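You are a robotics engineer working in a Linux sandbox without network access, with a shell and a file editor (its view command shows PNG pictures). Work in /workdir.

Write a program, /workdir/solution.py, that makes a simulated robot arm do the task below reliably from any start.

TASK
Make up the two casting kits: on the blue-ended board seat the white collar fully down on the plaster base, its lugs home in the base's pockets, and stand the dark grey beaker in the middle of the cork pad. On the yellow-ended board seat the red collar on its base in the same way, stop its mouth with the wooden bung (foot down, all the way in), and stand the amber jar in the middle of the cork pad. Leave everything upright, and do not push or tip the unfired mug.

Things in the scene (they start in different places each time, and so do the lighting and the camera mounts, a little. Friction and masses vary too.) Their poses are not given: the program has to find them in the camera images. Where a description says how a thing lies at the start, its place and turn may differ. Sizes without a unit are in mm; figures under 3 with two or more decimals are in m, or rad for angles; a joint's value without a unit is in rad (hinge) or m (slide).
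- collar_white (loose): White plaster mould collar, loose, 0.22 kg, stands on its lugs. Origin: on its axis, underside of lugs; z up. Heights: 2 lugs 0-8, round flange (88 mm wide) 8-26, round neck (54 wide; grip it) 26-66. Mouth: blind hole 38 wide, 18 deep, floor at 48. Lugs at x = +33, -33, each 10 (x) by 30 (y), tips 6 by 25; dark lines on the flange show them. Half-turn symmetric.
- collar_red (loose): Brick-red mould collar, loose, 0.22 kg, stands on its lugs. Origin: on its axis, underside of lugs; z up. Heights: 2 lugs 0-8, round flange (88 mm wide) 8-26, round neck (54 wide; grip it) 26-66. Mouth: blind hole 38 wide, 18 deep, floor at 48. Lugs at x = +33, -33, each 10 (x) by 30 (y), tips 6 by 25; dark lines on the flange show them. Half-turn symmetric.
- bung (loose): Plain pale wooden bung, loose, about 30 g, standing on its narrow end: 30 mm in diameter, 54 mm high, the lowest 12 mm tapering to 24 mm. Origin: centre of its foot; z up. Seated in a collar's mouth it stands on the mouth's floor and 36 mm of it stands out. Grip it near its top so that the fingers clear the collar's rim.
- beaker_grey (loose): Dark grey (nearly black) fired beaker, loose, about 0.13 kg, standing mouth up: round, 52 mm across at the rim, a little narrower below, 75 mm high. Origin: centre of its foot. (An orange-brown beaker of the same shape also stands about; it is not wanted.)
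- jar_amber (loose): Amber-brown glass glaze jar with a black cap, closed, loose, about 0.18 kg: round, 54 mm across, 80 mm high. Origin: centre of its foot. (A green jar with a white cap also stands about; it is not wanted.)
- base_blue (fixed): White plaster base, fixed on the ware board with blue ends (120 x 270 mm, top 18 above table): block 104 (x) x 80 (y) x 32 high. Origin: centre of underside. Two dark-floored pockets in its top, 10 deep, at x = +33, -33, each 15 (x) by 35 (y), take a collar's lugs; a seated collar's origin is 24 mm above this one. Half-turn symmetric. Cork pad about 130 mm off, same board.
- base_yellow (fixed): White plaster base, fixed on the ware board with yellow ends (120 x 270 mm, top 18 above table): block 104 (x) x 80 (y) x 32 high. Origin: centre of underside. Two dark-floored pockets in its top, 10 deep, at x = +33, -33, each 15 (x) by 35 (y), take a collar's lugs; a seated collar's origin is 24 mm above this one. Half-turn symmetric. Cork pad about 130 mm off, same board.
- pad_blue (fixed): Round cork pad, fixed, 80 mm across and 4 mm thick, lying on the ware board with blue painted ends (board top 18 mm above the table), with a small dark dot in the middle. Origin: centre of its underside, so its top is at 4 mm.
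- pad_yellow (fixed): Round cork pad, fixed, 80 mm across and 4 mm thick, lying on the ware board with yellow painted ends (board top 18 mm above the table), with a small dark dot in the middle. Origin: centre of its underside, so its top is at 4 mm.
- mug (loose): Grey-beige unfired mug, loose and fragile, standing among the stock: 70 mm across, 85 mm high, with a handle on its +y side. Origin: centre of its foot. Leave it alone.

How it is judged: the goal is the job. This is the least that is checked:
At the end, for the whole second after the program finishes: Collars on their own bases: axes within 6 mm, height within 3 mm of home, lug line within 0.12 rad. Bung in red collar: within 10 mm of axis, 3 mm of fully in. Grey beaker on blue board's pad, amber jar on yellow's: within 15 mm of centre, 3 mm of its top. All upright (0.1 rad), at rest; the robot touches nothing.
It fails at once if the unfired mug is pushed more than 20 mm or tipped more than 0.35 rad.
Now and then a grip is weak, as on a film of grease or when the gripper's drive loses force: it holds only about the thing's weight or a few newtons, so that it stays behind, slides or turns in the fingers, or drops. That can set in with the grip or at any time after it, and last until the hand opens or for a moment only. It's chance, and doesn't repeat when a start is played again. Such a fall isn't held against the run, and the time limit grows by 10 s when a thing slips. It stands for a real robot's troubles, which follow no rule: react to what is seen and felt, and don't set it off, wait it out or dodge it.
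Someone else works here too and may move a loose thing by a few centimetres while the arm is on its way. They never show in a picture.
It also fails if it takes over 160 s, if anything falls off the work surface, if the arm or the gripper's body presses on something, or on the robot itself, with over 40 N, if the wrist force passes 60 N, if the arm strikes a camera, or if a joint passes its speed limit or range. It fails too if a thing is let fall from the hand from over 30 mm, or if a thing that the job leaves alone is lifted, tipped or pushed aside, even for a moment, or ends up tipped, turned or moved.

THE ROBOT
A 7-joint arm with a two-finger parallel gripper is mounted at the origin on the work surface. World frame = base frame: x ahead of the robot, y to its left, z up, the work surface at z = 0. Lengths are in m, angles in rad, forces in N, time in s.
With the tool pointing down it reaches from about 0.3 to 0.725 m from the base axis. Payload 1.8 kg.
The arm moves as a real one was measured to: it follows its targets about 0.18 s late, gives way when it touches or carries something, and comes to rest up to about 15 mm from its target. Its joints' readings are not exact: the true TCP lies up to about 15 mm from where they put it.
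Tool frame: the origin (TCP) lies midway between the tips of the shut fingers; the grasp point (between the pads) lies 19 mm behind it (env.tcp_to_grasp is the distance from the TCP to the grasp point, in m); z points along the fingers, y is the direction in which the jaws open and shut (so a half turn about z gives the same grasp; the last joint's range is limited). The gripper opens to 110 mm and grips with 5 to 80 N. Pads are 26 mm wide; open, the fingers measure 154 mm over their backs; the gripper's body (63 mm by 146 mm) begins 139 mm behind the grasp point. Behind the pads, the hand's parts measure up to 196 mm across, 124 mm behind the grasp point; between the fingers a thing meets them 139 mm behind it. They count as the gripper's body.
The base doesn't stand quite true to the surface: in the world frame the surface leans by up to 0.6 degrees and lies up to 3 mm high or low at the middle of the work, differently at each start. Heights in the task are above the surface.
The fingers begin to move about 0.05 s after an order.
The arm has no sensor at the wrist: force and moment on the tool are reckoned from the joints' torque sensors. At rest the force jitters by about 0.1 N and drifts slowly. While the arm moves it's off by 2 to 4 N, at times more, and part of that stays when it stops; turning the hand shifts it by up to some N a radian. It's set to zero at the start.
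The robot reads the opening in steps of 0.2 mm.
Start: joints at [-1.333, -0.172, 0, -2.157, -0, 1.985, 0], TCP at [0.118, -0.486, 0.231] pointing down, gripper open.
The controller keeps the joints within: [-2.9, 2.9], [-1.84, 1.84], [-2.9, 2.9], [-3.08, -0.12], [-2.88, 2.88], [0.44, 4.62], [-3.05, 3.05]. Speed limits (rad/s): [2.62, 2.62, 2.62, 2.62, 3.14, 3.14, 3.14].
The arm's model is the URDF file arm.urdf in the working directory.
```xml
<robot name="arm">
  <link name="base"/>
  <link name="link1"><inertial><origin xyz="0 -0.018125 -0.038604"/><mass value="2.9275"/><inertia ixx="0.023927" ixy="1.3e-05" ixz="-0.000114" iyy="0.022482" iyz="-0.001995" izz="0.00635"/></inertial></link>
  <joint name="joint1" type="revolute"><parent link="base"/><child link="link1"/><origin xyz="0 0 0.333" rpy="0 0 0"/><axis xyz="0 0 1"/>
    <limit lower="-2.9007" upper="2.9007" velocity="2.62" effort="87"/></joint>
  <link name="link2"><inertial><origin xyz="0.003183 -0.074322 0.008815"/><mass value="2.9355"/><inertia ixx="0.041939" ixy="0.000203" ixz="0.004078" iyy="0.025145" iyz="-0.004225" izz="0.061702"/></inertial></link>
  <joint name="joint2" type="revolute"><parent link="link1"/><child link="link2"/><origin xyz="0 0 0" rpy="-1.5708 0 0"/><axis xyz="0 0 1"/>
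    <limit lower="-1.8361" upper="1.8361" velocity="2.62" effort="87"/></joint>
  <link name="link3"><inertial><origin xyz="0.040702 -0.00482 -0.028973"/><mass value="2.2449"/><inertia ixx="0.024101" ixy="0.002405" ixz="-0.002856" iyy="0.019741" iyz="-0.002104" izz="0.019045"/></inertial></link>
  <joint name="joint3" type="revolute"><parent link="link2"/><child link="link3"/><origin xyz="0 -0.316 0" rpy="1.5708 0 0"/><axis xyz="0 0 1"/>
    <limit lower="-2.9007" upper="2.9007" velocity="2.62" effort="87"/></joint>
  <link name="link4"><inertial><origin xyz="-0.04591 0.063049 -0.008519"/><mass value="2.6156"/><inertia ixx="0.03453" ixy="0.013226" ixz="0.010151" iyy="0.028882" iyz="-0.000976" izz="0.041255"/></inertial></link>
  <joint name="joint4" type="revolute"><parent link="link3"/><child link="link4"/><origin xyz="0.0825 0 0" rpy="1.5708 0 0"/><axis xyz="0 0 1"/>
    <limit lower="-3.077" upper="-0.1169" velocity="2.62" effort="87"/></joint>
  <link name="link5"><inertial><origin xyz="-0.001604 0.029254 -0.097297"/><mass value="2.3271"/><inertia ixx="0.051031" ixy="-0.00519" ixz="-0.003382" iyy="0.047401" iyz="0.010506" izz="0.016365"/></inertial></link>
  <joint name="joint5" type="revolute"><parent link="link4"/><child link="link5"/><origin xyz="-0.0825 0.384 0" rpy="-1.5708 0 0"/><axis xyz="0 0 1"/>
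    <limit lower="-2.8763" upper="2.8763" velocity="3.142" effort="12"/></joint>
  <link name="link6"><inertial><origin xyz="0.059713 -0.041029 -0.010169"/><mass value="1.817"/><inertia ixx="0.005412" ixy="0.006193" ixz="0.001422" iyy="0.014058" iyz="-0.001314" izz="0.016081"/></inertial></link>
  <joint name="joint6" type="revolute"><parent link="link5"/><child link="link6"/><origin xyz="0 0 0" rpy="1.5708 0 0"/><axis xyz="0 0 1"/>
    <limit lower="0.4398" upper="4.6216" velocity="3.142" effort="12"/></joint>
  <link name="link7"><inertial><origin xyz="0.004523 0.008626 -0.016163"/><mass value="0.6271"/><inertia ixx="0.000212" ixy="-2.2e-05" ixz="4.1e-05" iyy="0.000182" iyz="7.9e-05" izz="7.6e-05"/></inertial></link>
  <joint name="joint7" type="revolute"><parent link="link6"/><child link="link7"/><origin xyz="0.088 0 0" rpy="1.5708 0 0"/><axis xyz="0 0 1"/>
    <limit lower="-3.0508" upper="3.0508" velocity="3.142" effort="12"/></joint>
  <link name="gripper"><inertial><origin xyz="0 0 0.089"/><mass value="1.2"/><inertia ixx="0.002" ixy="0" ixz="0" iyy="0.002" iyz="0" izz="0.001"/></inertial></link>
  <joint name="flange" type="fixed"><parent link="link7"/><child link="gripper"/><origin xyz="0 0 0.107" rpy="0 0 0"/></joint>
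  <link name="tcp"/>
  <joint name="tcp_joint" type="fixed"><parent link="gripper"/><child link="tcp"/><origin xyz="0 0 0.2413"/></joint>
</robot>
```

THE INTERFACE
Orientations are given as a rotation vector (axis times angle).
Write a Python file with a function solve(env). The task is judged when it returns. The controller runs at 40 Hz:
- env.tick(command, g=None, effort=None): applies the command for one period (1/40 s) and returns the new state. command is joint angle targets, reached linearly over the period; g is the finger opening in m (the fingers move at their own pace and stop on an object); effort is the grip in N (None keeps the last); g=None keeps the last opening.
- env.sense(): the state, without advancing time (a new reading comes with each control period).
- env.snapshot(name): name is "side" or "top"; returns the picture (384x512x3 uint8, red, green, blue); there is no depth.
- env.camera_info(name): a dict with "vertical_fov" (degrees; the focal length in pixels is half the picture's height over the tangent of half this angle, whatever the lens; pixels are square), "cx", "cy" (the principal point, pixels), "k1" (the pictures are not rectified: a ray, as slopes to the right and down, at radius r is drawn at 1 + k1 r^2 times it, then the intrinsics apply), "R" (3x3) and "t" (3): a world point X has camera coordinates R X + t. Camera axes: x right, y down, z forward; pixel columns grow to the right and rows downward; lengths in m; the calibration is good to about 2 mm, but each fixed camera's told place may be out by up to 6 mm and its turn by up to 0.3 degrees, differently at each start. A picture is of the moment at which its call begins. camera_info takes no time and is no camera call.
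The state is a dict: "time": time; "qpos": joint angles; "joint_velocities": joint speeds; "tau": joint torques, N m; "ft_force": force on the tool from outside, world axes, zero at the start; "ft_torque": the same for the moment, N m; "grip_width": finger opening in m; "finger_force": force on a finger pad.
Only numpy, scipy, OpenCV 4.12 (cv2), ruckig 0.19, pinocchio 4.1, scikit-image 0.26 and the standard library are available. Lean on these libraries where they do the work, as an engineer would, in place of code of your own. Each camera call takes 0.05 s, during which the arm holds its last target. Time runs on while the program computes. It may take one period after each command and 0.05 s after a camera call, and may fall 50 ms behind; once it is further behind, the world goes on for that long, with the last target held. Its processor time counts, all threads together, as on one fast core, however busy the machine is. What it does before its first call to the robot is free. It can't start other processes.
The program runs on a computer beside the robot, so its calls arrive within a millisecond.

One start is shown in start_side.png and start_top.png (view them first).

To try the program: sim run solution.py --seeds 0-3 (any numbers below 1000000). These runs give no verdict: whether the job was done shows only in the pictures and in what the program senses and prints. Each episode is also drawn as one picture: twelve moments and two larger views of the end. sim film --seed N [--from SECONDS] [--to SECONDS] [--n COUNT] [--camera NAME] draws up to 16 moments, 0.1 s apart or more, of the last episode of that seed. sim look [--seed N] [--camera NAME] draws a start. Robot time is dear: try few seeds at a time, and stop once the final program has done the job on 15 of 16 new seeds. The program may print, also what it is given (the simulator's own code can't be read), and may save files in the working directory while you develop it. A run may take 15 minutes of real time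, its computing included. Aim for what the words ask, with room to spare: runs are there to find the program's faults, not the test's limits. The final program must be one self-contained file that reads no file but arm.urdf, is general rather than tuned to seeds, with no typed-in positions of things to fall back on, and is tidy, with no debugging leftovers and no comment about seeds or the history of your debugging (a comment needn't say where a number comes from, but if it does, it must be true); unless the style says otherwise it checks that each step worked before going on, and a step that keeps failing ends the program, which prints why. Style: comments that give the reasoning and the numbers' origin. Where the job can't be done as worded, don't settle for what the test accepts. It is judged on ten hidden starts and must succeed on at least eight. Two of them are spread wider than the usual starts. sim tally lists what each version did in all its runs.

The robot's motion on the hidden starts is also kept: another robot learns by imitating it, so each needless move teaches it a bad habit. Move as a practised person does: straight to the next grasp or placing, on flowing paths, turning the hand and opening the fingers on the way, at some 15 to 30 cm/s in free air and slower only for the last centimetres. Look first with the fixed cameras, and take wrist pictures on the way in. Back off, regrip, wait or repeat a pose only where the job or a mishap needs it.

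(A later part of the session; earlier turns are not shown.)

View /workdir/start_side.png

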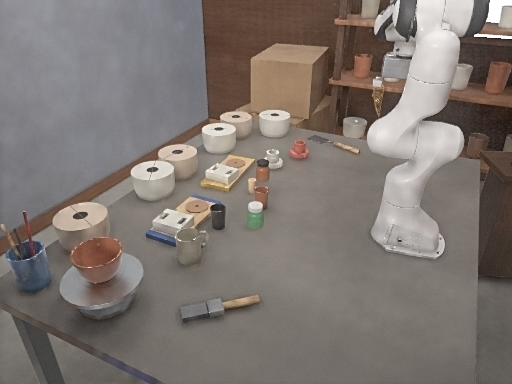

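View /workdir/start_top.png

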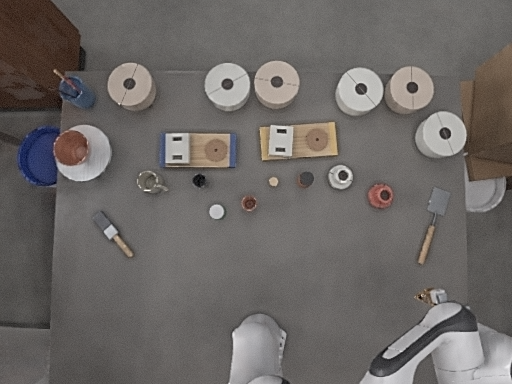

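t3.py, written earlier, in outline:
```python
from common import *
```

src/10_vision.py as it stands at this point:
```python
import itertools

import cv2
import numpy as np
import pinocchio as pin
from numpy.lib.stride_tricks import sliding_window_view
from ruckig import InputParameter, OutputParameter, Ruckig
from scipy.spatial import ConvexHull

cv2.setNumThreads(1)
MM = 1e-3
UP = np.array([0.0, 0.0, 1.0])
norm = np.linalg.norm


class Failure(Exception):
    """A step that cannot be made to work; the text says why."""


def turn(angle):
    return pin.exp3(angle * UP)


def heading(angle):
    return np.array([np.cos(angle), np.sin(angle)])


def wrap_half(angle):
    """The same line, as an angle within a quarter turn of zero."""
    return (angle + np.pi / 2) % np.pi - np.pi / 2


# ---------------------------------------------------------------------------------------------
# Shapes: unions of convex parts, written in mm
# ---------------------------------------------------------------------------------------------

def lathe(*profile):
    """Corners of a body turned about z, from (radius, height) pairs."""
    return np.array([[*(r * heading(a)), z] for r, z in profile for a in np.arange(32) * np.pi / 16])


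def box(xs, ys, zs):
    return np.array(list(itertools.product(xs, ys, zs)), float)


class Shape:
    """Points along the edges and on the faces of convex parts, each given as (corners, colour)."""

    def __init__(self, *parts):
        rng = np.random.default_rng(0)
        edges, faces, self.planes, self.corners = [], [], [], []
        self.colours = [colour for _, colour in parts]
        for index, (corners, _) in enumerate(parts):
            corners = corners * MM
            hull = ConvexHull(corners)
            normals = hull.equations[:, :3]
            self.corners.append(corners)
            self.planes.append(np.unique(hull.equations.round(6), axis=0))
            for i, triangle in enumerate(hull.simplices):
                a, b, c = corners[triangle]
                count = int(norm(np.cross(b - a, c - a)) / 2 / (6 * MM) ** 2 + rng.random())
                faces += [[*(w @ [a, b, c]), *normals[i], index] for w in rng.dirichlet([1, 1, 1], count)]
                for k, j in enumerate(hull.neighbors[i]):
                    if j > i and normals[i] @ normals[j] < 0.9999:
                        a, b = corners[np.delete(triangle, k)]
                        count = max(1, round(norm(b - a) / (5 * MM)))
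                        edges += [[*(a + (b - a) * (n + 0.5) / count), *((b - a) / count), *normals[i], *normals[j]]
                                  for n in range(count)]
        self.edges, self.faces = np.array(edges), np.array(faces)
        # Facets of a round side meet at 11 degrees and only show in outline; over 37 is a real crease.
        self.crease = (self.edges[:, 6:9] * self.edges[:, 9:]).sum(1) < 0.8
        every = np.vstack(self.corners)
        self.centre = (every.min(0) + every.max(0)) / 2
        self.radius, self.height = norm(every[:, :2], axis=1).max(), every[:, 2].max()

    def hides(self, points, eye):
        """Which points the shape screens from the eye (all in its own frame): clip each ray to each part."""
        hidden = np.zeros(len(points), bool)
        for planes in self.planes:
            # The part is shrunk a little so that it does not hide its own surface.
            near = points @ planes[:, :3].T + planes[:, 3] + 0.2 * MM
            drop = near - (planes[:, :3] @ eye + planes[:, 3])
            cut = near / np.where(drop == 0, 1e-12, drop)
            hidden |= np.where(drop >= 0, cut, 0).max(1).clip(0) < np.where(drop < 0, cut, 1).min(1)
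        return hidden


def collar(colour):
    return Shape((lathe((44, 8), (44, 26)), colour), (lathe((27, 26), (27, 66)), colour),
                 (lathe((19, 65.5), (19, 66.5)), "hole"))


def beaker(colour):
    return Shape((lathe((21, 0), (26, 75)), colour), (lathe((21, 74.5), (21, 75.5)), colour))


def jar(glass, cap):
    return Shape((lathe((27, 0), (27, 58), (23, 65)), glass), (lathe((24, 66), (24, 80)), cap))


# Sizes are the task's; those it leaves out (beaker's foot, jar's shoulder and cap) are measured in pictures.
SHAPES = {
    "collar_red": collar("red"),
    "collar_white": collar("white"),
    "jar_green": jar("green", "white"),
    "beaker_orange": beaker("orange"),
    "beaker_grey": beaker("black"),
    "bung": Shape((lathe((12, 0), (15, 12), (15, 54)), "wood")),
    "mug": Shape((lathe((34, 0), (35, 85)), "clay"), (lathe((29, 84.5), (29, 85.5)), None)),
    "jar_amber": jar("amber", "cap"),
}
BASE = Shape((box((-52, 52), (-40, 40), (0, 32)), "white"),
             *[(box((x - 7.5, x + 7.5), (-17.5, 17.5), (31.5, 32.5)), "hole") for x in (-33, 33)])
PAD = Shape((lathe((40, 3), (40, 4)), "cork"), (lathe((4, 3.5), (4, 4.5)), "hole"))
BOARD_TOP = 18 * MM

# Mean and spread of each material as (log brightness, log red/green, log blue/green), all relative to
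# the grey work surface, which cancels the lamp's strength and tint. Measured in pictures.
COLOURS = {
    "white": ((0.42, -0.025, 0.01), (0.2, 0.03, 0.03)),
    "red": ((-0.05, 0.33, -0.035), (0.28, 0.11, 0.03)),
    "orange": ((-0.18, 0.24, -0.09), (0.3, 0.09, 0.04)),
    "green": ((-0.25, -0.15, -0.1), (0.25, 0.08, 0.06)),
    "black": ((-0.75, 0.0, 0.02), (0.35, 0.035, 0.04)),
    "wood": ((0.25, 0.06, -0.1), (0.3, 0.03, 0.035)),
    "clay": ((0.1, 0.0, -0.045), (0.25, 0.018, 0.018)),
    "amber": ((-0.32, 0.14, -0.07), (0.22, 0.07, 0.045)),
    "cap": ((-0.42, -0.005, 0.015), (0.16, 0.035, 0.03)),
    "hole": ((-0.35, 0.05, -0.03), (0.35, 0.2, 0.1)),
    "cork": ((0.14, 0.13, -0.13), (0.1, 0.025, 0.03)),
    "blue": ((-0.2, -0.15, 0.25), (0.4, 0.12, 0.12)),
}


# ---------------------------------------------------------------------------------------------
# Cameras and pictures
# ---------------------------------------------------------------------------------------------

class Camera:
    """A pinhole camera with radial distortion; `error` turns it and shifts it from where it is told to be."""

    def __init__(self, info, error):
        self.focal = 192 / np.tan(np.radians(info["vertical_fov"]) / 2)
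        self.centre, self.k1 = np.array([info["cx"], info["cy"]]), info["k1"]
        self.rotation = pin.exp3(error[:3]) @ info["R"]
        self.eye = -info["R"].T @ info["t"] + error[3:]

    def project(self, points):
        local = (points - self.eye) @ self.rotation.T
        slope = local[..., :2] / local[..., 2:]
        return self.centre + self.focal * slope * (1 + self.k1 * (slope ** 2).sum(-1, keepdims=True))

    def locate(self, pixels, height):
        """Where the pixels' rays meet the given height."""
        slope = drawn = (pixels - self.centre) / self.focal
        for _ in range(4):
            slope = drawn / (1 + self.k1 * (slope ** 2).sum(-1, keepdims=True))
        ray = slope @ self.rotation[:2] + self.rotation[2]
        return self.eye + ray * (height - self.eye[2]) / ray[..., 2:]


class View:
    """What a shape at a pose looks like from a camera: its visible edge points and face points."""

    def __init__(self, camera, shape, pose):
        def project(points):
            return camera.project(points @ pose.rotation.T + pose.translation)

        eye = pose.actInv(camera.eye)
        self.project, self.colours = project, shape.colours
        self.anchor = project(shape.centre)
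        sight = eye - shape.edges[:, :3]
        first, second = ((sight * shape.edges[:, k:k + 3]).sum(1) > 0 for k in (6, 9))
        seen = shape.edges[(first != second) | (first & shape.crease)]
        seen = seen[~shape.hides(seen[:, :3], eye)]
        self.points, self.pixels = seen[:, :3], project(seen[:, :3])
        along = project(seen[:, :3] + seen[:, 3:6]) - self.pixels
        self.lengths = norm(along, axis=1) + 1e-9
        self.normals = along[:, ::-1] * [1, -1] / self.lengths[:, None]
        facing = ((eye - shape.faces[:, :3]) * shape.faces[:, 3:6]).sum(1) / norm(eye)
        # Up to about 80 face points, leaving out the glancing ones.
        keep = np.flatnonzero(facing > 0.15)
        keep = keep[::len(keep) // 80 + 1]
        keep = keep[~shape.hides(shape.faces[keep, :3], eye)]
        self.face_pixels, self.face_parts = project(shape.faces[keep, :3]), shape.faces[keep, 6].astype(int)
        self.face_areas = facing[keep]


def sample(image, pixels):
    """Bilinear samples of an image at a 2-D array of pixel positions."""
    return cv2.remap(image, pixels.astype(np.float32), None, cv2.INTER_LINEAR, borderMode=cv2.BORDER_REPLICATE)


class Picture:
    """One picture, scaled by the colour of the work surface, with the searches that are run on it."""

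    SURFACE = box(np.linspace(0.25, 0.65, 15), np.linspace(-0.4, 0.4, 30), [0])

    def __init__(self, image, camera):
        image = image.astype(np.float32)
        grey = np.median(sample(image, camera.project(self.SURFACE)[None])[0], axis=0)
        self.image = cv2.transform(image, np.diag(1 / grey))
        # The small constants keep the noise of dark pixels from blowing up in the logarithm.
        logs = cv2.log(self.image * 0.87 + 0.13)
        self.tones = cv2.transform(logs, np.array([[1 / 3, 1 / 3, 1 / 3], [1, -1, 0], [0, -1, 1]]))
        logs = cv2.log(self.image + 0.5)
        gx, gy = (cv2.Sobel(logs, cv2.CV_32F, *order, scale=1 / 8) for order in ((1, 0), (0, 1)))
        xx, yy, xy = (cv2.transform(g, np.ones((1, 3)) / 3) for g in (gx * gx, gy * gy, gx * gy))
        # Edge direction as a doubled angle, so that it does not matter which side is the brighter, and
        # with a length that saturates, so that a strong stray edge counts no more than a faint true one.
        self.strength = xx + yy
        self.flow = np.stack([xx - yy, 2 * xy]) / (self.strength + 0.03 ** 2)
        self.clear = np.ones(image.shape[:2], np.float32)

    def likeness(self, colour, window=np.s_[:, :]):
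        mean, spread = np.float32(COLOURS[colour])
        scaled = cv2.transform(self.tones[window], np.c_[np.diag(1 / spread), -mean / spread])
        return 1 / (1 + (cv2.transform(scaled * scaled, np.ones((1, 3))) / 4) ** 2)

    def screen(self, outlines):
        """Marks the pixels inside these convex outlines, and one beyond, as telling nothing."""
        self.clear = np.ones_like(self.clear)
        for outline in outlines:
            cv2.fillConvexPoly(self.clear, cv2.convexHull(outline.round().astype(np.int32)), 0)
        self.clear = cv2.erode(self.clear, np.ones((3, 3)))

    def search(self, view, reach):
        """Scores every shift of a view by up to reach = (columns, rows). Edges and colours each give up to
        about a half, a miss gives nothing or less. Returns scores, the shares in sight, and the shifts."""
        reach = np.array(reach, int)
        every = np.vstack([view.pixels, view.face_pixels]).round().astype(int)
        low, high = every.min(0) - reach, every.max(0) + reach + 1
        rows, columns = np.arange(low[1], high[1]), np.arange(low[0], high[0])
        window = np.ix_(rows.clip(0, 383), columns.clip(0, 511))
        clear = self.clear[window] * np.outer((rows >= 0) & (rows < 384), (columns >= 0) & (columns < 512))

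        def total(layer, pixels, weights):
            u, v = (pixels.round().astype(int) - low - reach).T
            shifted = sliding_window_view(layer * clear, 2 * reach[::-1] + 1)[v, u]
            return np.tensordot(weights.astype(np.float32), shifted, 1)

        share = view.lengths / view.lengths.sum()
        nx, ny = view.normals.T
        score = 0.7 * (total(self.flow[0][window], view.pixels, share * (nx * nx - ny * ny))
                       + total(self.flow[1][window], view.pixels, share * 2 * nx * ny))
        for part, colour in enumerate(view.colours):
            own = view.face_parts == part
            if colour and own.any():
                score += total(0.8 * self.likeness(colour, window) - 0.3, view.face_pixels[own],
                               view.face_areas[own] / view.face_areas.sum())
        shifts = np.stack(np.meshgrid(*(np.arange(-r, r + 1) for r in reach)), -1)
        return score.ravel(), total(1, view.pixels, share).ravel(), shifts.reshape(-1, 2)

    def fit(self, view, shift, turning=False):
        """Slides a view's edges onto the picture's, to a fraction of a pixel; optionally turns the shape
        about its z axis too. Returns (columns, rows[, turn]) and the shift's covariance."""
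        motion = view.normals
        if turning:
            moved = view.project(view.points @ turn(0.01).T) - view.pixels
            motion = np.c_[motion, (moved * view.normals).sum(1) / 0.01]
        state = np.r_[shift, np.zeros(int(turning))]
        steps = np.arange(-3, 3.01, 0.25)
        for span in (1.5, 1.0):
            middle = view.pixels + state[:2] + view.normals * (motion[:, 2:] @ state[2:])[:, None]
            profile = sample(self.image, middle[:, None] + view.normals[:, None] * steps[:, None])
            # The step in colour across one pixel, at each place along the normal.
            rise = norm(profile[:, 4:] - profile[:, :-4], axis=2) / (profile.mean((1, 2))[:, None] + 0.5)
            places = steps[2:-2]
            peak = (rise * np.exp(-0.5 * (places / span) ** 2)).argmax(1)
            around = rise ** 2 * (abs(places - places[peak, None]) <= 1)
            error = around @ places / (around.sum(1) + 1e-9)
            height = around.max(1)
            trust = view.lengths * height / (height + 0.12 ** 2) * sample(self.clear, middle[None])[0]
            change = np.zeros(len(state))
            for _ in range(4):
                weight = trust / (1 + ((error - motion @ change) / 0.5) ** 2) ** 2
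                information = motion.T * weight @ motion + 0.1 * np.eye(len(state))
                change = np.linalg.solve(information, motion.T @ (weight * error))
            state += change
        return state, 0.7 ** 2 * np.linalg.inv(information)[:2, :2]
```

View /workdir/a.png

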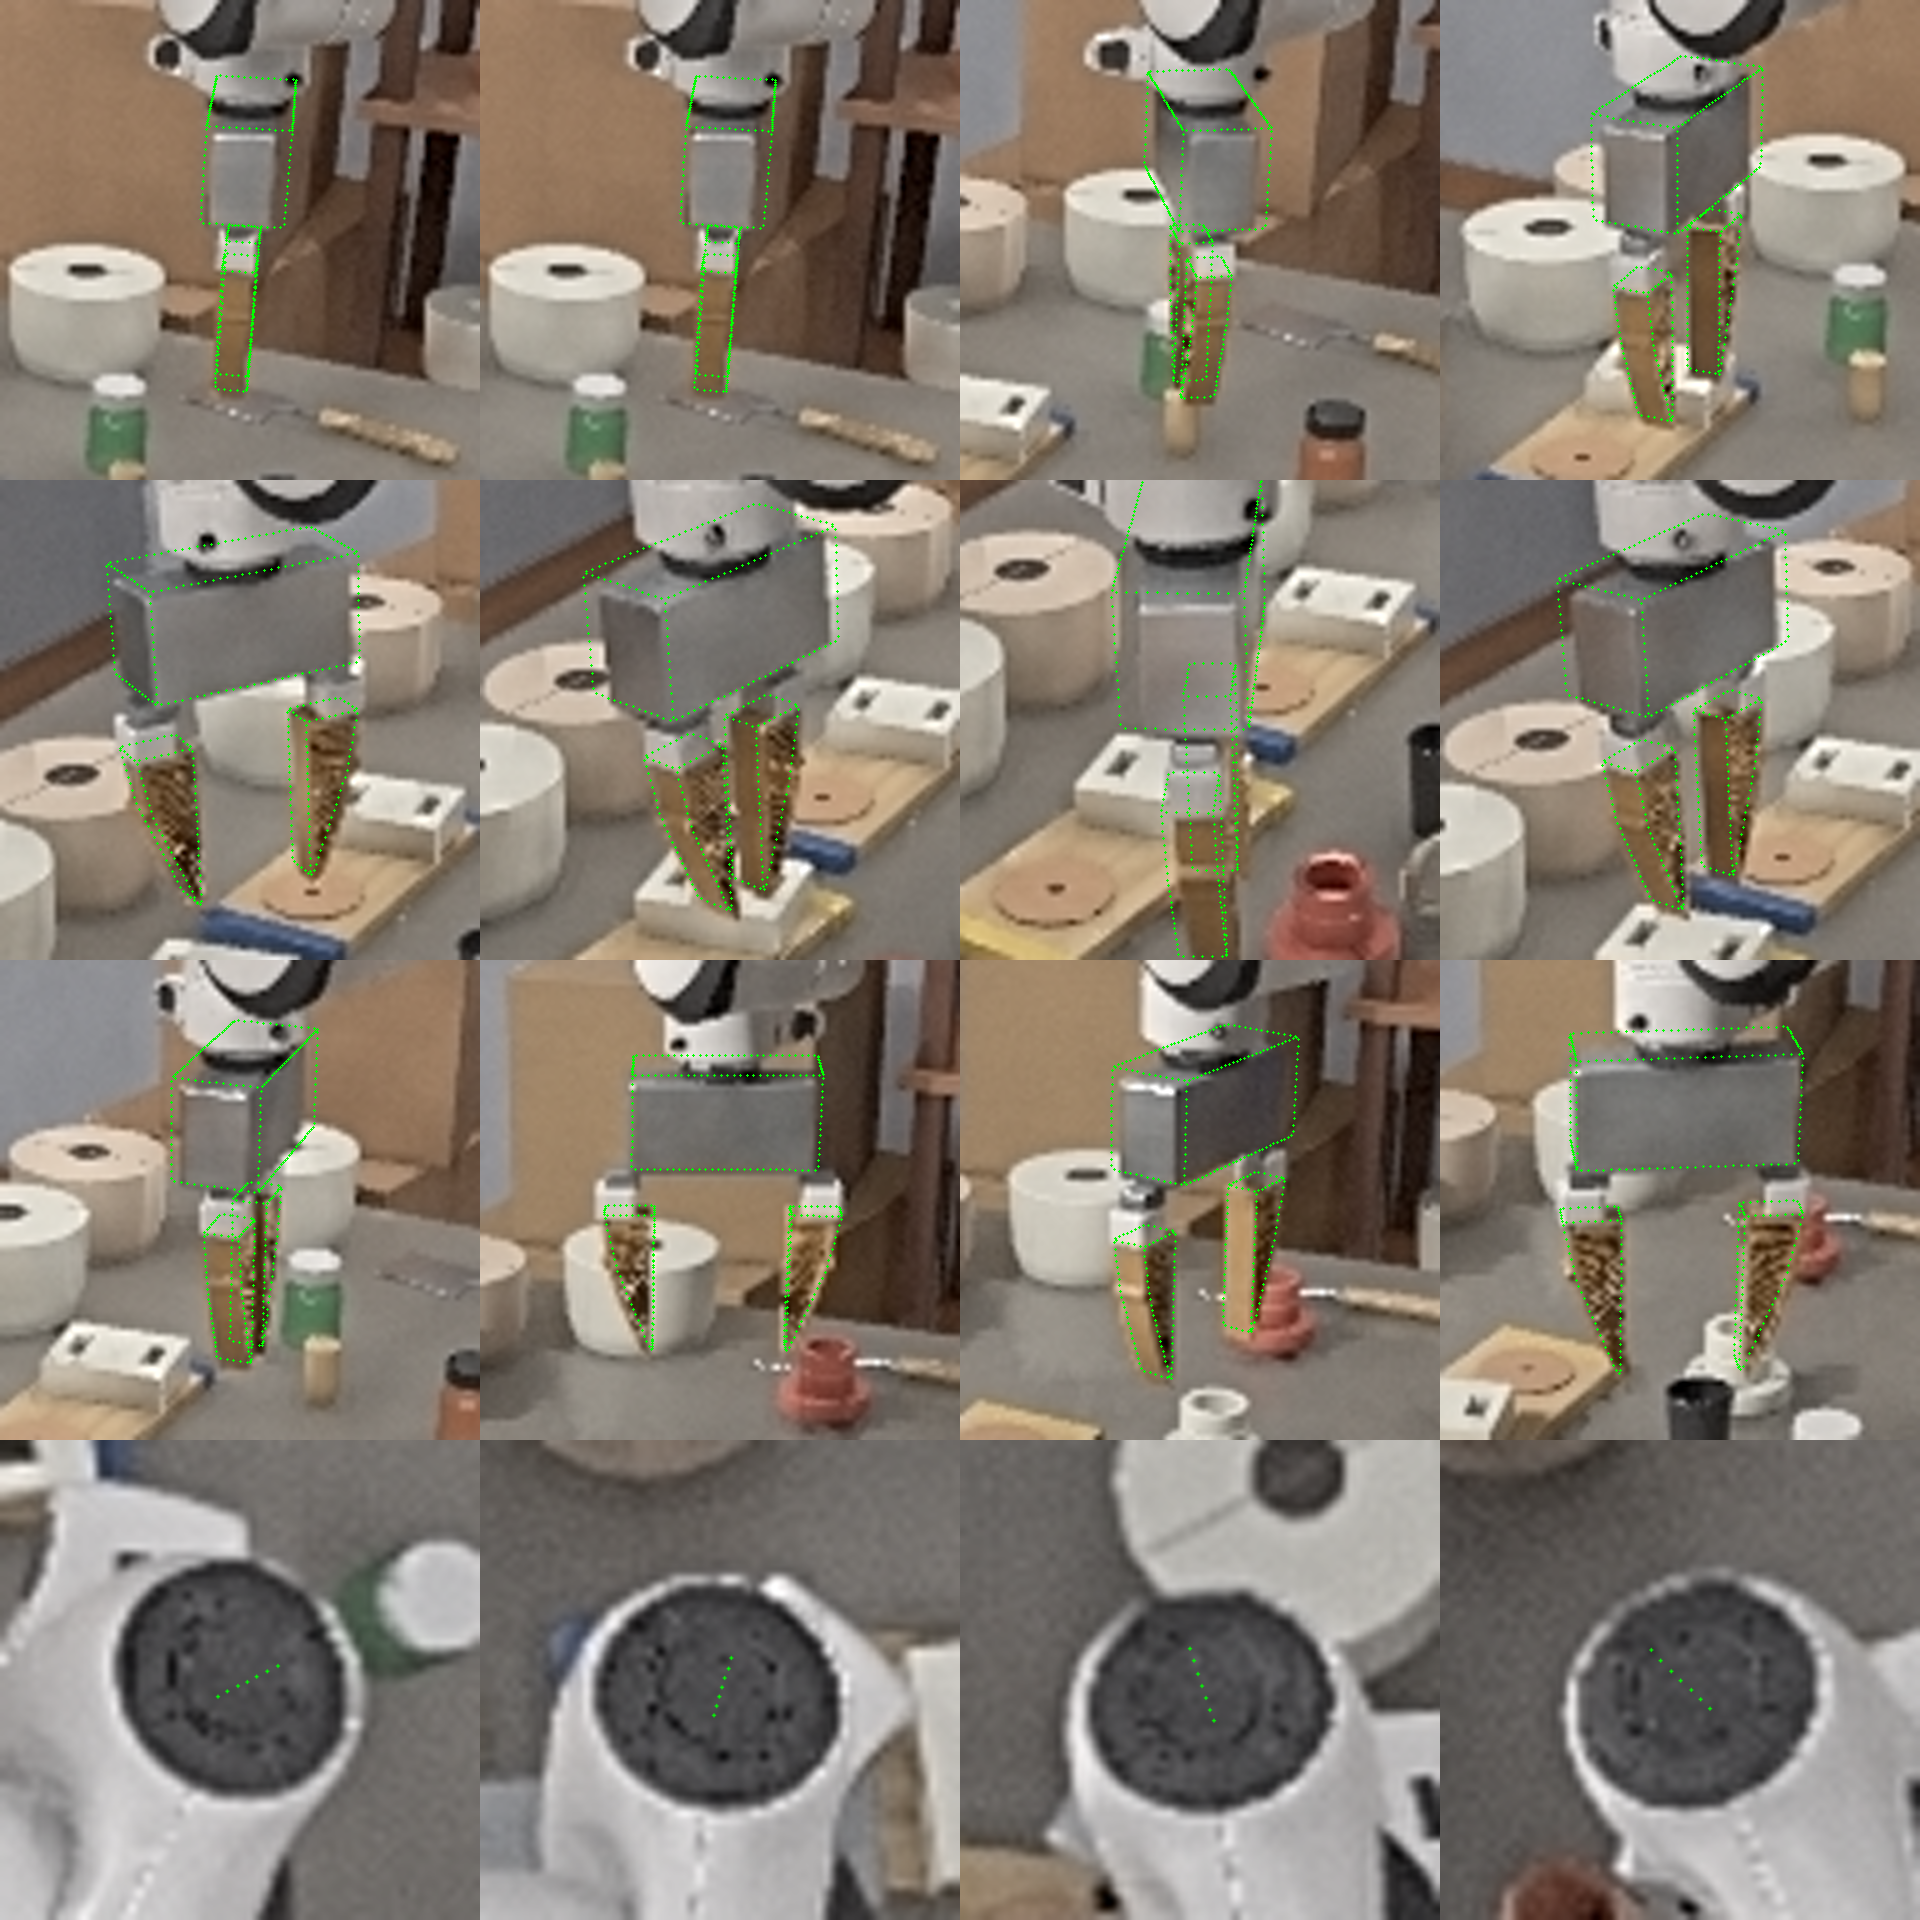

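```bash
cd /workdir; cat > t4.py <<'E'
from t3 import *
from scipy.optimize import least_squares
DD=load('data/ex2_*');EP=[]
for d in DD:
    cal,T=stereo(d);EP.append((cal,[(nm,s,Picture(im,cal.rig.cameras[nm])) for nm,s,im in d['shots'] if s['time']>1.5]))
def body(p):return Shape((box((-p[0],p[0]),(-p[1],p[1]),(-158,-158-p[2])),None),(lathe((31,-158-p[2]),(31,-245)),None),(lathe((42,-245),(44,-300)),None))
def fingers(p,w):
    f=np.vstack([box((-p[0],p[0]),(0,p[1]),[0]),box((-p[0],p[0]),(0,p[2]),[-70]),box((-p[0],p[0]),(0,p[3]),[-p[4]])])+[0,w/2,0]
    c=box((-p[5],p[5]),(p[6],p[7]),(-p[4],-p[8]))+[0,w/2,0]
    return Shape(*[(x*[1,s,1],None) for x in(f,c) for s in(1,-1)])
def disc(p):
    return Shape((lathe((p[0],-.3),(p[0],0))@(np.array([[1,0,0],[0,0,1],[0,-1,0.]])@np.eye(3)).T@turn(-p[1]/100).T*[p[4]/100,1,1]+[p[2],p[3],0],None))
def q(pic,v,sh):
    o=[sample(pic.image,(v.pixels+sh+v.normals*k)[None])[0] for k in(-.6,.6)]
    r=norm(o[0]-o[1],axis=1)/((o[0]+o[1]).mean(1)/2+.5);return (np.sqrt(r)*v.lengths).sum()/v.lengths.sum()
def evalp(mk,p,nm0,pf,reach=None,SH={}):
    tot=[];cache={}
    for e,(cal,F) in enumerate(EP):
        for i,(nm,s,pic) in enumerate(F):
            if nm!=nm0:continue
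            w=round(s['grip_width']*1e3) if mk is fingers else 0
            if w not in cache:cache[w]=mk(p,w) if mk is fingers else mk(p)
            v=View(cal.rig.cameras[nm],cache[w],pf(s['qpos']))
            if not(20<v.anchor[0]<490):continue
            k=(mk.__name__,e,i)
            if reach:sc,vis,sf=pic.search(v,(reach,reach));SH[k]=sf[sc.argmax()]
            st,cov=pic.fit(v,SH.get(k,(0,0)));tot.append(q(pic,v,st))
            if reach:SH[k]=st;MEAS.append((e,mk.__name__,nm,s,cache[w].centre,v.anchor+st,cov,sc.max()))
    return np.mean(tot)
MEAS=[];P={}
for mk,p,nm,pf,idx in[(disc,[40,20,88,77,100],'top',lambda q:link_pose(q,6),[0,1,4]),(body,[25,73,72],'side',tcp_pose,range(3)),(fingers,[13,2,30,40,115,15,17,43,136],'side',tcp_pose,range(9))]:
    p=np.array(p,float);best=evalp(mk,p,nm,pf,12 if nm=='top' else 5)
    for step in(2,1,.5):
        for j in idx:
            for sg in(1,-1):
                while 1:
                    n=p.copy();n[j]+=sg*step
                    if n[j]<.5:break
                    v=evalp(mk,n,nm,pf)
                    if v<=best:break
                    best=v;p=n
    MEAS[:]=[m for m in MEAS if m[1]!=mk.__name__];evalp(mk,p,nm,pf,12 if nm=='top' else 5);print(mk.__name__,p,best,flush=True)
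pickle.dump(([(c.infos,c.errors,c.covariance) for c,_ in EP],MEAS),open('data/hand.pkl','wb'))
E
cat > t5.py <<'E'
from t3 import *
from scipy.optimize import least_squares
C,MEAS=pickle.load(open('data/hand.pkl','rb'));n=len(C)
W=[np.linalg.cholesky(np.linalg.inv(c[2][:22,:22])).T for c in C]
def mres(x):
    rigs=[Rig(C[e][0],np.r_[x[22*e:22*e+22]*1e-3,0,0,0]) for e in range(n)];g=x[22*n:]*1e-3;r=[]
    for e,part,nm,s,c,uv,cov,sc in MEAS:
        q=s['qpos']+rigs[e].offsets+g[5]*s['joint_velocities']
        X=link_pose(q,6).act(c+g[:3]) if part=='disc' else tcp_pose(q).act(c+UP*g[3]*(part=='fingers'))
        r.append(uv-rigs[e].cameras[nm].project(X))
    return np.array(r)
def res(x):return np.r_[mres(x).ravel()/.25,np.concatenate([W[e]@(x[22*e:22*e+22]*1e-3-C[e][1][:22]) for e in range(n)]),x[22*n:]/[20,20,1,3,1,30]]
x=np.r_[np.concatenate([c[1][:22]*1e3 for c in C]),np.zeros(6)]
for ls in('soft_l1','cauchy'):o=least_squares(res,x,loss=ls,f_scale=2,max_nfev=15);x=o.x
Cv=np.linalg.inv(o.jac.T@o.jac)
print(x[:22*n].reshape(n,22),x[22*n:],np.sqrt(np.diag(Cv))[22*n:]);r=mres(x)
for part in('disc','body','fingers'):
    m=np.array([a[1]==part for a in MEAS]);print(part,m.sum(),np.median(r[m],0),np.percentile(abs(r[m]),[68,90,97],axis=0).T,np.percentile([a[-1] for a in MEAS if a[1]==part],[3,20,50]),np.median([np.sqrt(np.diag(a[-2])) for a in MEAS if a[1]==part],0))
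for a,b in zip(MEAS,r):
    if abs(b).max()>.9:print(a[:3],round(a[3]['time'],1),b,a[-1].round(2),a[3]['grip_width'])
for e in range(n):
  q=[a[3]['qpos'] for a in MEAS if a[0]==e][8];print((tcp_pose(q+x[22*e+12:22*e+19]*1e-3).translation-tcp_pose(q).translation)*1e3)
E
export OMP_NUM_THREADS=1 OPENBLAS_NUM_THREADS=1; time python3 t4.py; python3 t5.py
```

```text
disc [ 33.    7.5  88.   77.  102. ] 0.7101224405637054
body [23.5 72.  72. ] 0.46649315423726256
fingers [ 13.    6.   34.   39.5 117.   13.   12.   42.5 142. ] 0.48363004577874924
[[ 0.8  -0.72  2.32 -6.69  0.77 -1.17  2.2   0.57 -3.15  2.9   1.16  0.35  2.24  1.95  6.38 -9.26  4.95 -4.56 -0.    5.06  6.19 -0.32]
 [-1.58  3.26 -0.79  2.15 -0.07  2.22  1.71 -1.63 -1.32 -3.73  0.26 -3.55  5.22  5.9   3.81 -9.25  7.56 -1.11  0.    5.28 -4.68 -3.39]
 [-3.79  0.44  1.11 -4.06 -1.75 -3.77 -0.99  0.89 -1.12  1.79  2.62  6.16 -1.24  0.51  7.03 -9.69  4.72 -2.57 -0.   -9.46 -1.32 -2.15]
 [-1.42 -0.9   0.12 -0.79 -6.75 -2.03 -0.09 -0.78  1.36 -1.82  1.81  1.26  0.67  3.89  6.09 -5.62  4.09 -5.88  0.    3.92  2.74 -0.32]] [-1.07 -0.3   0.23 -2.7   0.   -6.72] [0.84 1.52 0.58 0.25 1.   0.56]
disc 72 [ 0.04 -0.  ] [[0.23 0.59 0.87]
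 [0.16 0.38 0.53]] [0.53 0.57 0.62] [0.11 0.11]
body 87 [0. 0.] [[0.17 0.28 0.39]
 [0.21 0.35 0.67]] [0.22 0.26 0.29] [0.1 0.1]
fingers 87 [-0.  0.] [[0.13 0.22 0.37]
 [0.26 0.5  0.72]] [0.22 0.27 0.31] [0.07 0.13]
(1, 'disc', 'top') 13.7 [-1.09 -0.16] 0.53 0.11009000000000001
(3, 'disc', 'top') 13.3 [-1.11 -0.4 ] 0.51 0.08393
(2, 'body', 'side') 7.3 [0.51 0.98] 0.26 0.08393
(3, 'body', 'side') 9.4 [-0.1  -1.03] 0.26 0.11009000000000001
(1, 'fingers', 'side') 12.4 [0.79 0.94] 0.25 0.08393
[-8.4   3.98 -5.7 ]
[-7.59  5.78 -7.59]
[-7.05  2.39 -4.76]
[-6.27  3.82 -4.96]

real	0m27.160s
user	0m26.263s
sys	0m0.844s
```

```bash
cd /workdir; cat >> src/20_scene.py <<'E'


def lug_evidence(picture, camera, shape, pose):
    """For each of LUG_ANGLES in the collar's frame, how much darker the flange's top is along that line
    than just beside it. The neck often hides one half of the line; the other half then decides alone."""
    angles = np.arange(360) * np.pi / 180
    points = np.array([np.c_[r * heading(angles).T, np.full(360, 26.2)] for r in (30, 32.5, 35, 37.5, 40)]) * MM
    pixels = camera.project(points @ pose.rotation.T + pose.translation)
    seen = ~shape.hides(points.reshape(-1, 3), pose.actInv(camera.eye)).reshape(5, 360)
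    seen &= sample(picture.clear, pixels) > 0.9
    tone = sample(picture.tones, pixels)[..., 0]
    beside = np.minimum(np.roll(tone, 8, 1), np.roll(tone, -8, 1))
    dip = (beside - tone).clip(-0.1, 0.25) * (seen & np.roll(seen, 8, 1) & np.roll(seen, -8, 1))
    dip = dip.mean(0).clip(0)
    return gaussian_filter1d(dip[:180] + dip[180:], 1.5, mode="wrap")
E
sed -i 's/^from scipy.spatial/from scipy.ndimage import gaussian_filter1d\nfrom scipy.spatial/' src/10_vision.py
cat > t6.py <<'E'
from t3 import *
def ang(e):
    i=e.argmax();return i,e[i].round(3),np.roll(e,-i)[12:-12].max().round(3)
out=[]
for n,d in enumerate(load()):
    cal,T=stereo(d);rig=cal.rig;l=''
    for k in('collar_white','collar_red'):
        for c in('top','side'):
            a=ang(lug_evidence(Picture(d[c][0],rig.cameras[c]),rig.cameras[c],SHAPES[k],T[k].pose(rig)));l+=' | %3d %.3f %.3f'%a
    print(n,l,' '.join('%.2f/%.2f'%(T[k].score,T[k].second) for k in SHAPES))
for d in load('data/ex2_* data/ex1_*'):
    cal,T=stereo(d);rig=cal.rig;t=T['collar_white'];cam=rig.cameras['top'];print('start',t.pose(rig).translation*1e3,ang(lug_evidence(Picture(d['top'][0],cam),cam,t.shape,t.pose(rig))))
    for sh in d['shots']:
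        if len(sh)==3 and not isinstance(sh[0],str):sh=('top',sh[0],sh[1])
        if sh[0]!='top':continue
        pic=Picture(sh[2],cam);sc,m=sweep(rig,pic,t.shape)[0]
        if sc>.8 and norm(m.pixel-t.pixel)>2:m.settle(rig,pic);print(sh[1]['time'],m.pose(rig).translation*1e3,ang(lug_evidence(pic,cam,t.shape,m.pose(rig))));break
    for s in d['log']:
        if min(abs(s['time']-x) for x in(7.7,1.5,10.6))<.013:print('  ',s['time'],(tcp_pose(s['qpos']).translation-t.pose(rig).translation)*1e3)
E
export OMP_NUM_THREADS=1 OPENBLAS_NUM_THREADS=1; python3 t6.py
```

```text
0  |  80 0.225 0.051 |  79 0.229 0.009 | 158 0.268 0.018 |  90 0.011 0.010 0.81/0.59 0.87/0.43 1.00/0.41 0.72/0.59 0.82/0.58 1.03/0.47 0.56/0.38 0.85/0.58
1  | 102 0.231 0.013 | 103 0.215 0.046 |  87 0.170 0.042 |  83 0.078 0.063 0.85/0.63 0.87/0.46 0.98/0.43 0.51/0.63 0.80/0.70 0.81/0.40 0.65/0.36 0.83/0.70
2  |  57 0.219 0.011 |  56 0.108 0.008 |  52 0.137 0.025 | 124 0.008 0.006 0.82/0.48 0.97/0.48 0.99/0.40 0.60/0.48 0.78/0.72 1.02/0.31 0.56/0.44 0.80/0.72
3  |  24 0.366 0.018 |  23 0.109 0.012 |  82 0.197 0.033 |  80 0.114 0.010 0.83/0.47 0.99/0.56 0.95/0.56 0.71/0.47 0.83/0.65 0.95/0.46 0.53/0.38 0.74/0.65
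4  |  83 0.425 0.023 |  83 0.098 0.007 | 107 0.142 0.037 | 108 0.191 0.009 0.92/0.54 1.03/0.58 0.96/0.58 0.59/0.54 0.78/0.69 0.95/0.40 0.58/0.38 0.79/0.69
5  | 104 0.151 0.031 | 102 0.057 0.033 | 112 0.179 0.022 | 111 0.226 0.011 0.77/0.46 0.95/0.49 0.94/0.49 0.64/0.46 0.88/0.75 1.08/0.31 0.62/0.51 0.77/0.75
6  | 140 0.249 0.028 | 139 0.071 0.035 |  91 0.165 0.025 |  93 0.069 0.022 0.78/0.42 0.98/0.45 1.03/0.45 0.69/0.40 0.91/0.74 0.84/0.34 0.50/0.36 0.86/0.74
7  |  94 0.231 0.028 |  94 0.141 0.018 |  58 0.037 0.026 |  39 0.034 0.019 0.84/0.49 0.99/0.48 0.99/0.48 0.66/0.49 0.78/0.75 1.04/0.39 0.57/0.43 0.88/0.75
8  | 126 0.331 0.030 | 127 0.204 0.007 |  48 0.088 0.040 | 109 0.116 0.042 0.84/0.59 0.84/0.46 1.04/0.46 0.68/0.59 0.78/0.83 1.02/0.44 0.54/0.39 0.91/0.83
9  |  36 0.336 0.050 | 123 0.078 0.037 | 129 0.094 0.044 | 133 0.202 0.007 0.78/0.47 0.95/0.48 0.97/0.48 0.54/0.47 0.91/0.61 0.70/0.27 0.64/0.41 0.89/0.61
10  |  29 0.164 0.051 |  28 0.047 0.044 | 107 0.200 0.028 | 110 0.160 0.026 0.79/0.57 0.96/0.48 0.96/0.46 0.65/0.57 0.84/0.67 0.95/0.45 0.67/0.48 0.79/0.67
11  | 120 0.145 0.025 | 119 0.136 0.019 |  38 0.277 0.020 |  14 0.011 0.009 0.82/0.50 0.96/0.48 1.00/0.44 0.62/0.50 0.79/0.66 1.04/0.40 0.62/0.48 0.80/0.66
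12  |  27 0.330 0.024 |  28 0.107 0.010 | 133 0.142 0.057 | 134 0.185 0.063 0.79/0.51 1.01/0.52 1.04/0.52 0.57/0.51 0.71/0.73 0.98/0.41 0.69/0.47 0.83/0.73
13  |  17 0.185 0.018 |  16 0.209 0.008 | 137 0.189 0.053 | 139 0.160 0.021 0.90/0.60 0.86/0.53 0.93/0.53 0.50/0.60 0.84/0.65 0.87/0.37 0.73/0.52 0.66/0.65
14  | 153 0.215 0.011 | 154 0.076 0.012 | 170 0.148 0.028 |  48 0.017 0.011 0.85/0.66 0.95/0.48 1.02/0.48 0.75/0.66 0.92/0.59 1.07/0.36 0.63/0.36 0.64/0.59
15  |  95 0.035 0.022 |  94 0.156 0.013 |   7 0.264 0.010 |   8 0.059 0.007 0.83/0.59 0.95/0.49 0.93/0.44 0.62/0.59 0.95/0.65 0.93/0.41 0.64/0.49 0.78/0.65
16  |  36 0.371 0.045 |  38 0.056 0.011 | 140 0.245 0.072 | 142 0.138 0.015 0.83/0.55 1.02/0.57 0.94/0.57 0.70/0.55 0.73/0.65 0.91/0.30 0.65/0.37 0.77/0.65
17  |  68 0.325 0.066 | 102 0.129 0.032 |  31 0.268 0.013 | 115 0.020 0.016 0.83/0.48 0.96/0.57 1.04/0.57 0.69/0.48 0.76/0.75 1.06/0.41 0.45/0.38 0.83/0.75
18  |  65 0.343 0.024 |  63 0.086 0.016 | 177 0.193 0.021 | 177 0.136 0.010 0.90/0.64 1.02/0.58 1.03/0.58 0.71/0.64 0.85/0.59 0.85/0.42 0.78/0.39 0.73/0.59
19  | 176 0.181 0.035 | 175 0.033 0.016 |  12 0.289 0.074 |  51 0.023 0.003 0.84/0.52 0.91/0.52 0.93/0.52 0.64/0.52 0.97/0.53 0.79/0.28 0.66/0.41 0.54/0.53
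20  | 129 0.249 0.016 | 129 0.217 0.003 | 138 0.135 0.012 | 137 0.056 0.015 0.85/0.55 0.93/0.46 1.03/0.46 0.67/0.55 0.80/0.67 1.05/0.44 0.58/0.42 0.76/0.67
21  |  55 0.114 0.007 |  54 0.200 0.012 |   0 0.108 0.015 |   1 0.146 0.012 0.79/0.51 0.86/0.50 0.90/0.45 0.75/0.51 0.96/0.85 1.02/0.26 0.62/0.50 0.83/0.85
22  |  70 0.155 0.037 |  72 0.096 0.009 | 177 0.240 0.091 | 176 0.055 0.005 0.91/0.68 1.02/0.52 0.97/0.52 0.62/0.68 0.76/0.62 1.09/0.34 0.70/0.51 0.74/0.62
23  |  51 0.249 0.014 |  52 0.030 0.019 |  69 0.243 0.022 |  70 0.086 0.010 0.85/0.65 0.97/0.54 1.00/0.54 0.48/0.65 0.71/0.87 1.11/0.37 0.66/0.39 0.88/0.87
24  | 139 0.173 0.033 | 141 0.228 0.015 | 121 0.219 0.021 | 123 0.184 0.008 0.80/0.65 0.90/0.48 0.99/0.48 0.66/0.65 0.79/0.62 1.04/0.27 0.64/0.44 0.82/0.62
25  | 152 0.263 0.005 | 154 0.094 0.016 | 153 0.143 0.039 | 154 0.161 0.007 0.80/0.53 0.99/0.59 1.04/0.59 0.76/0.53 0.93/0.65 0.96/0.38 0.74/0.48 0.81/0.65
26  |  91 0.224 0.017 | 106 0.030 0.022 | 152 0.305 0.022 | 153 0.131 0.029 0.72/0.48 0.98/0.44 0.95/0.42 0.60/0.48 0.85/0.82 1.03/0.34 0.65/0.44 0.91/0.82
27  |  43 0.205 0.014 |  44 0.099 0.013 |  22 0.090 0.023 | 127 0.191 0.021 0.79/0.49 0.98/0.58 0.92/0.58 0.58/0.49 0.81/0.57 1.05/0.50 0.64/0.46 0.77/0.57
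28  |  50 0.248 0.029 |  49 0.187 0.022 | 144 0.230 0.008 | 143 0.150 0.011 0.80/0.45 0.92/0.48 0.96/0.47 0.62/0.45 0.78/0.77 1.04/0.45 0.60/0.47 0.80/0.77
29  |   9 0.186 0.021 |  54 0.096 0.087 | 136 0.114 0.011 | 136 0.037 0.006 0.84/0.52 0.97/0.48 0.94/0.48 0.75/0.52 0.95/0.81 1.07/0.36 0.61/0.41 0.89/0.81
30  | 179 0.267 0.028 | 179 0.041 0.034 |  76 0.253 0.110 | 107 0.069 0.042 0.86/0.65 1.00/0.49 1.02/0.45 0.52/0.65 0.73/0.64 1.11/0.30 0.53/0.36 0.69/0.64
31  |  91 0.318 0.014 |  89 0.152 0.008 | 138 0.197 0.017 | 141 0.078 0.016 0.92/0.67 0.98/0.52 0.93/0.52 0.45/0.67 0.66/0.84 0.92/0.38 0.54/0.33 0.90/0.84
start [363.96 263.86  -0.16] (np.int64(50), np.float32(0.248), np.float32(0.029))
9.1 [364.68 282.26  -0.15] (np.int64(49), np.float32(0.3), np.float32(0.015))
   1.5 [ -10.12 -637.29  164.91]
   7.7 [204.45 -65.28 129.99]
   10.6 [160.11 -15.36 134.64]
start [ 425.43 -228.12    1.  ] (np.int64(9), np.float32(0.186), np.float32(0.021))
   1.5 [ -38.41 -151.76  158.55]
   7.7 [147.74 329.54 118.9 ]
   10.6 [ 26.26 565.02 129.33]
start [ 473.46 -266.29    0.2 ] (np.int64(179), np.float32(0.267), np.float32(0.028))
1.65 [ 491.11 -263.21    0.04] (np.int64(178), np.float32(0.3), np.float32(0.049))
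   1.5 [ -86.5  -116.35  156.76]
   7.7 [-47.7  365.16 136.72]
   10.6 [ 67.61 563.22 134.17]
start [479.18 100.48   1.11] (np.int64(91), np.float32(0.318), np.float32(0.014))
   1.5 [-174.04 -484.99  163.53]
   7.7 [ 36.13 -64.52 119.19]
   10.6 [ -8.12 119.93 122.33]
start [484.13 -27.1   -0.44] (np.int64(24), np.float32(0.366), np.float32(0.018))
14.475 [501.04 -35.38  -0.43] (np.int64(24), np.float32(0.313), np.float32(0.013))
   1.5 [-174.9  -352.    192.29]
   7.7 [ 113.5  -121.8   141.65]
   10.6 [ 100.35 -106.2   138.12]
```

```bash
cd /workdir; cat > t7.py <<'E'
from t3 import *
DD=load();out=[];o2=[]
for n,k in[(7,'collar_red'),(15,'collar_white'),(8,'collar_red'),(27,'collar_red'),(9,'collar_red'),(30,'collar_red')]:
    d=DD[n];cal,T=stereo(d);rig=cal.rig
    for c,o in(('top',out),('side',o2)):
        v=T[k].view(rig,c);o.append(crop(np.mean(d[c],0).astype(np.uint8),[],v.anchor,16,10))
    print([lug_evidence(Picture(im,rig.cameras['top']),rig.cameras['top'],SHAPES[k],T[k].pose(rig)).argmax() for im in d['top']])
sheet(out+o2,6)
E
python3 t7.py
```

View /workdir/a.png

```text
[np.int64(58), np.int64(33), np.int64(34)]
[np.int64(95), np.int64(34), np.int64(34)]
[np.int64(48), np.int64(48), np.int64(47)]
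[np.int64(22), np.int64(22), np.int64(22)]
[np.int64(129), np.int64(130), np.int64(129)]
[np.int64(76)]
```

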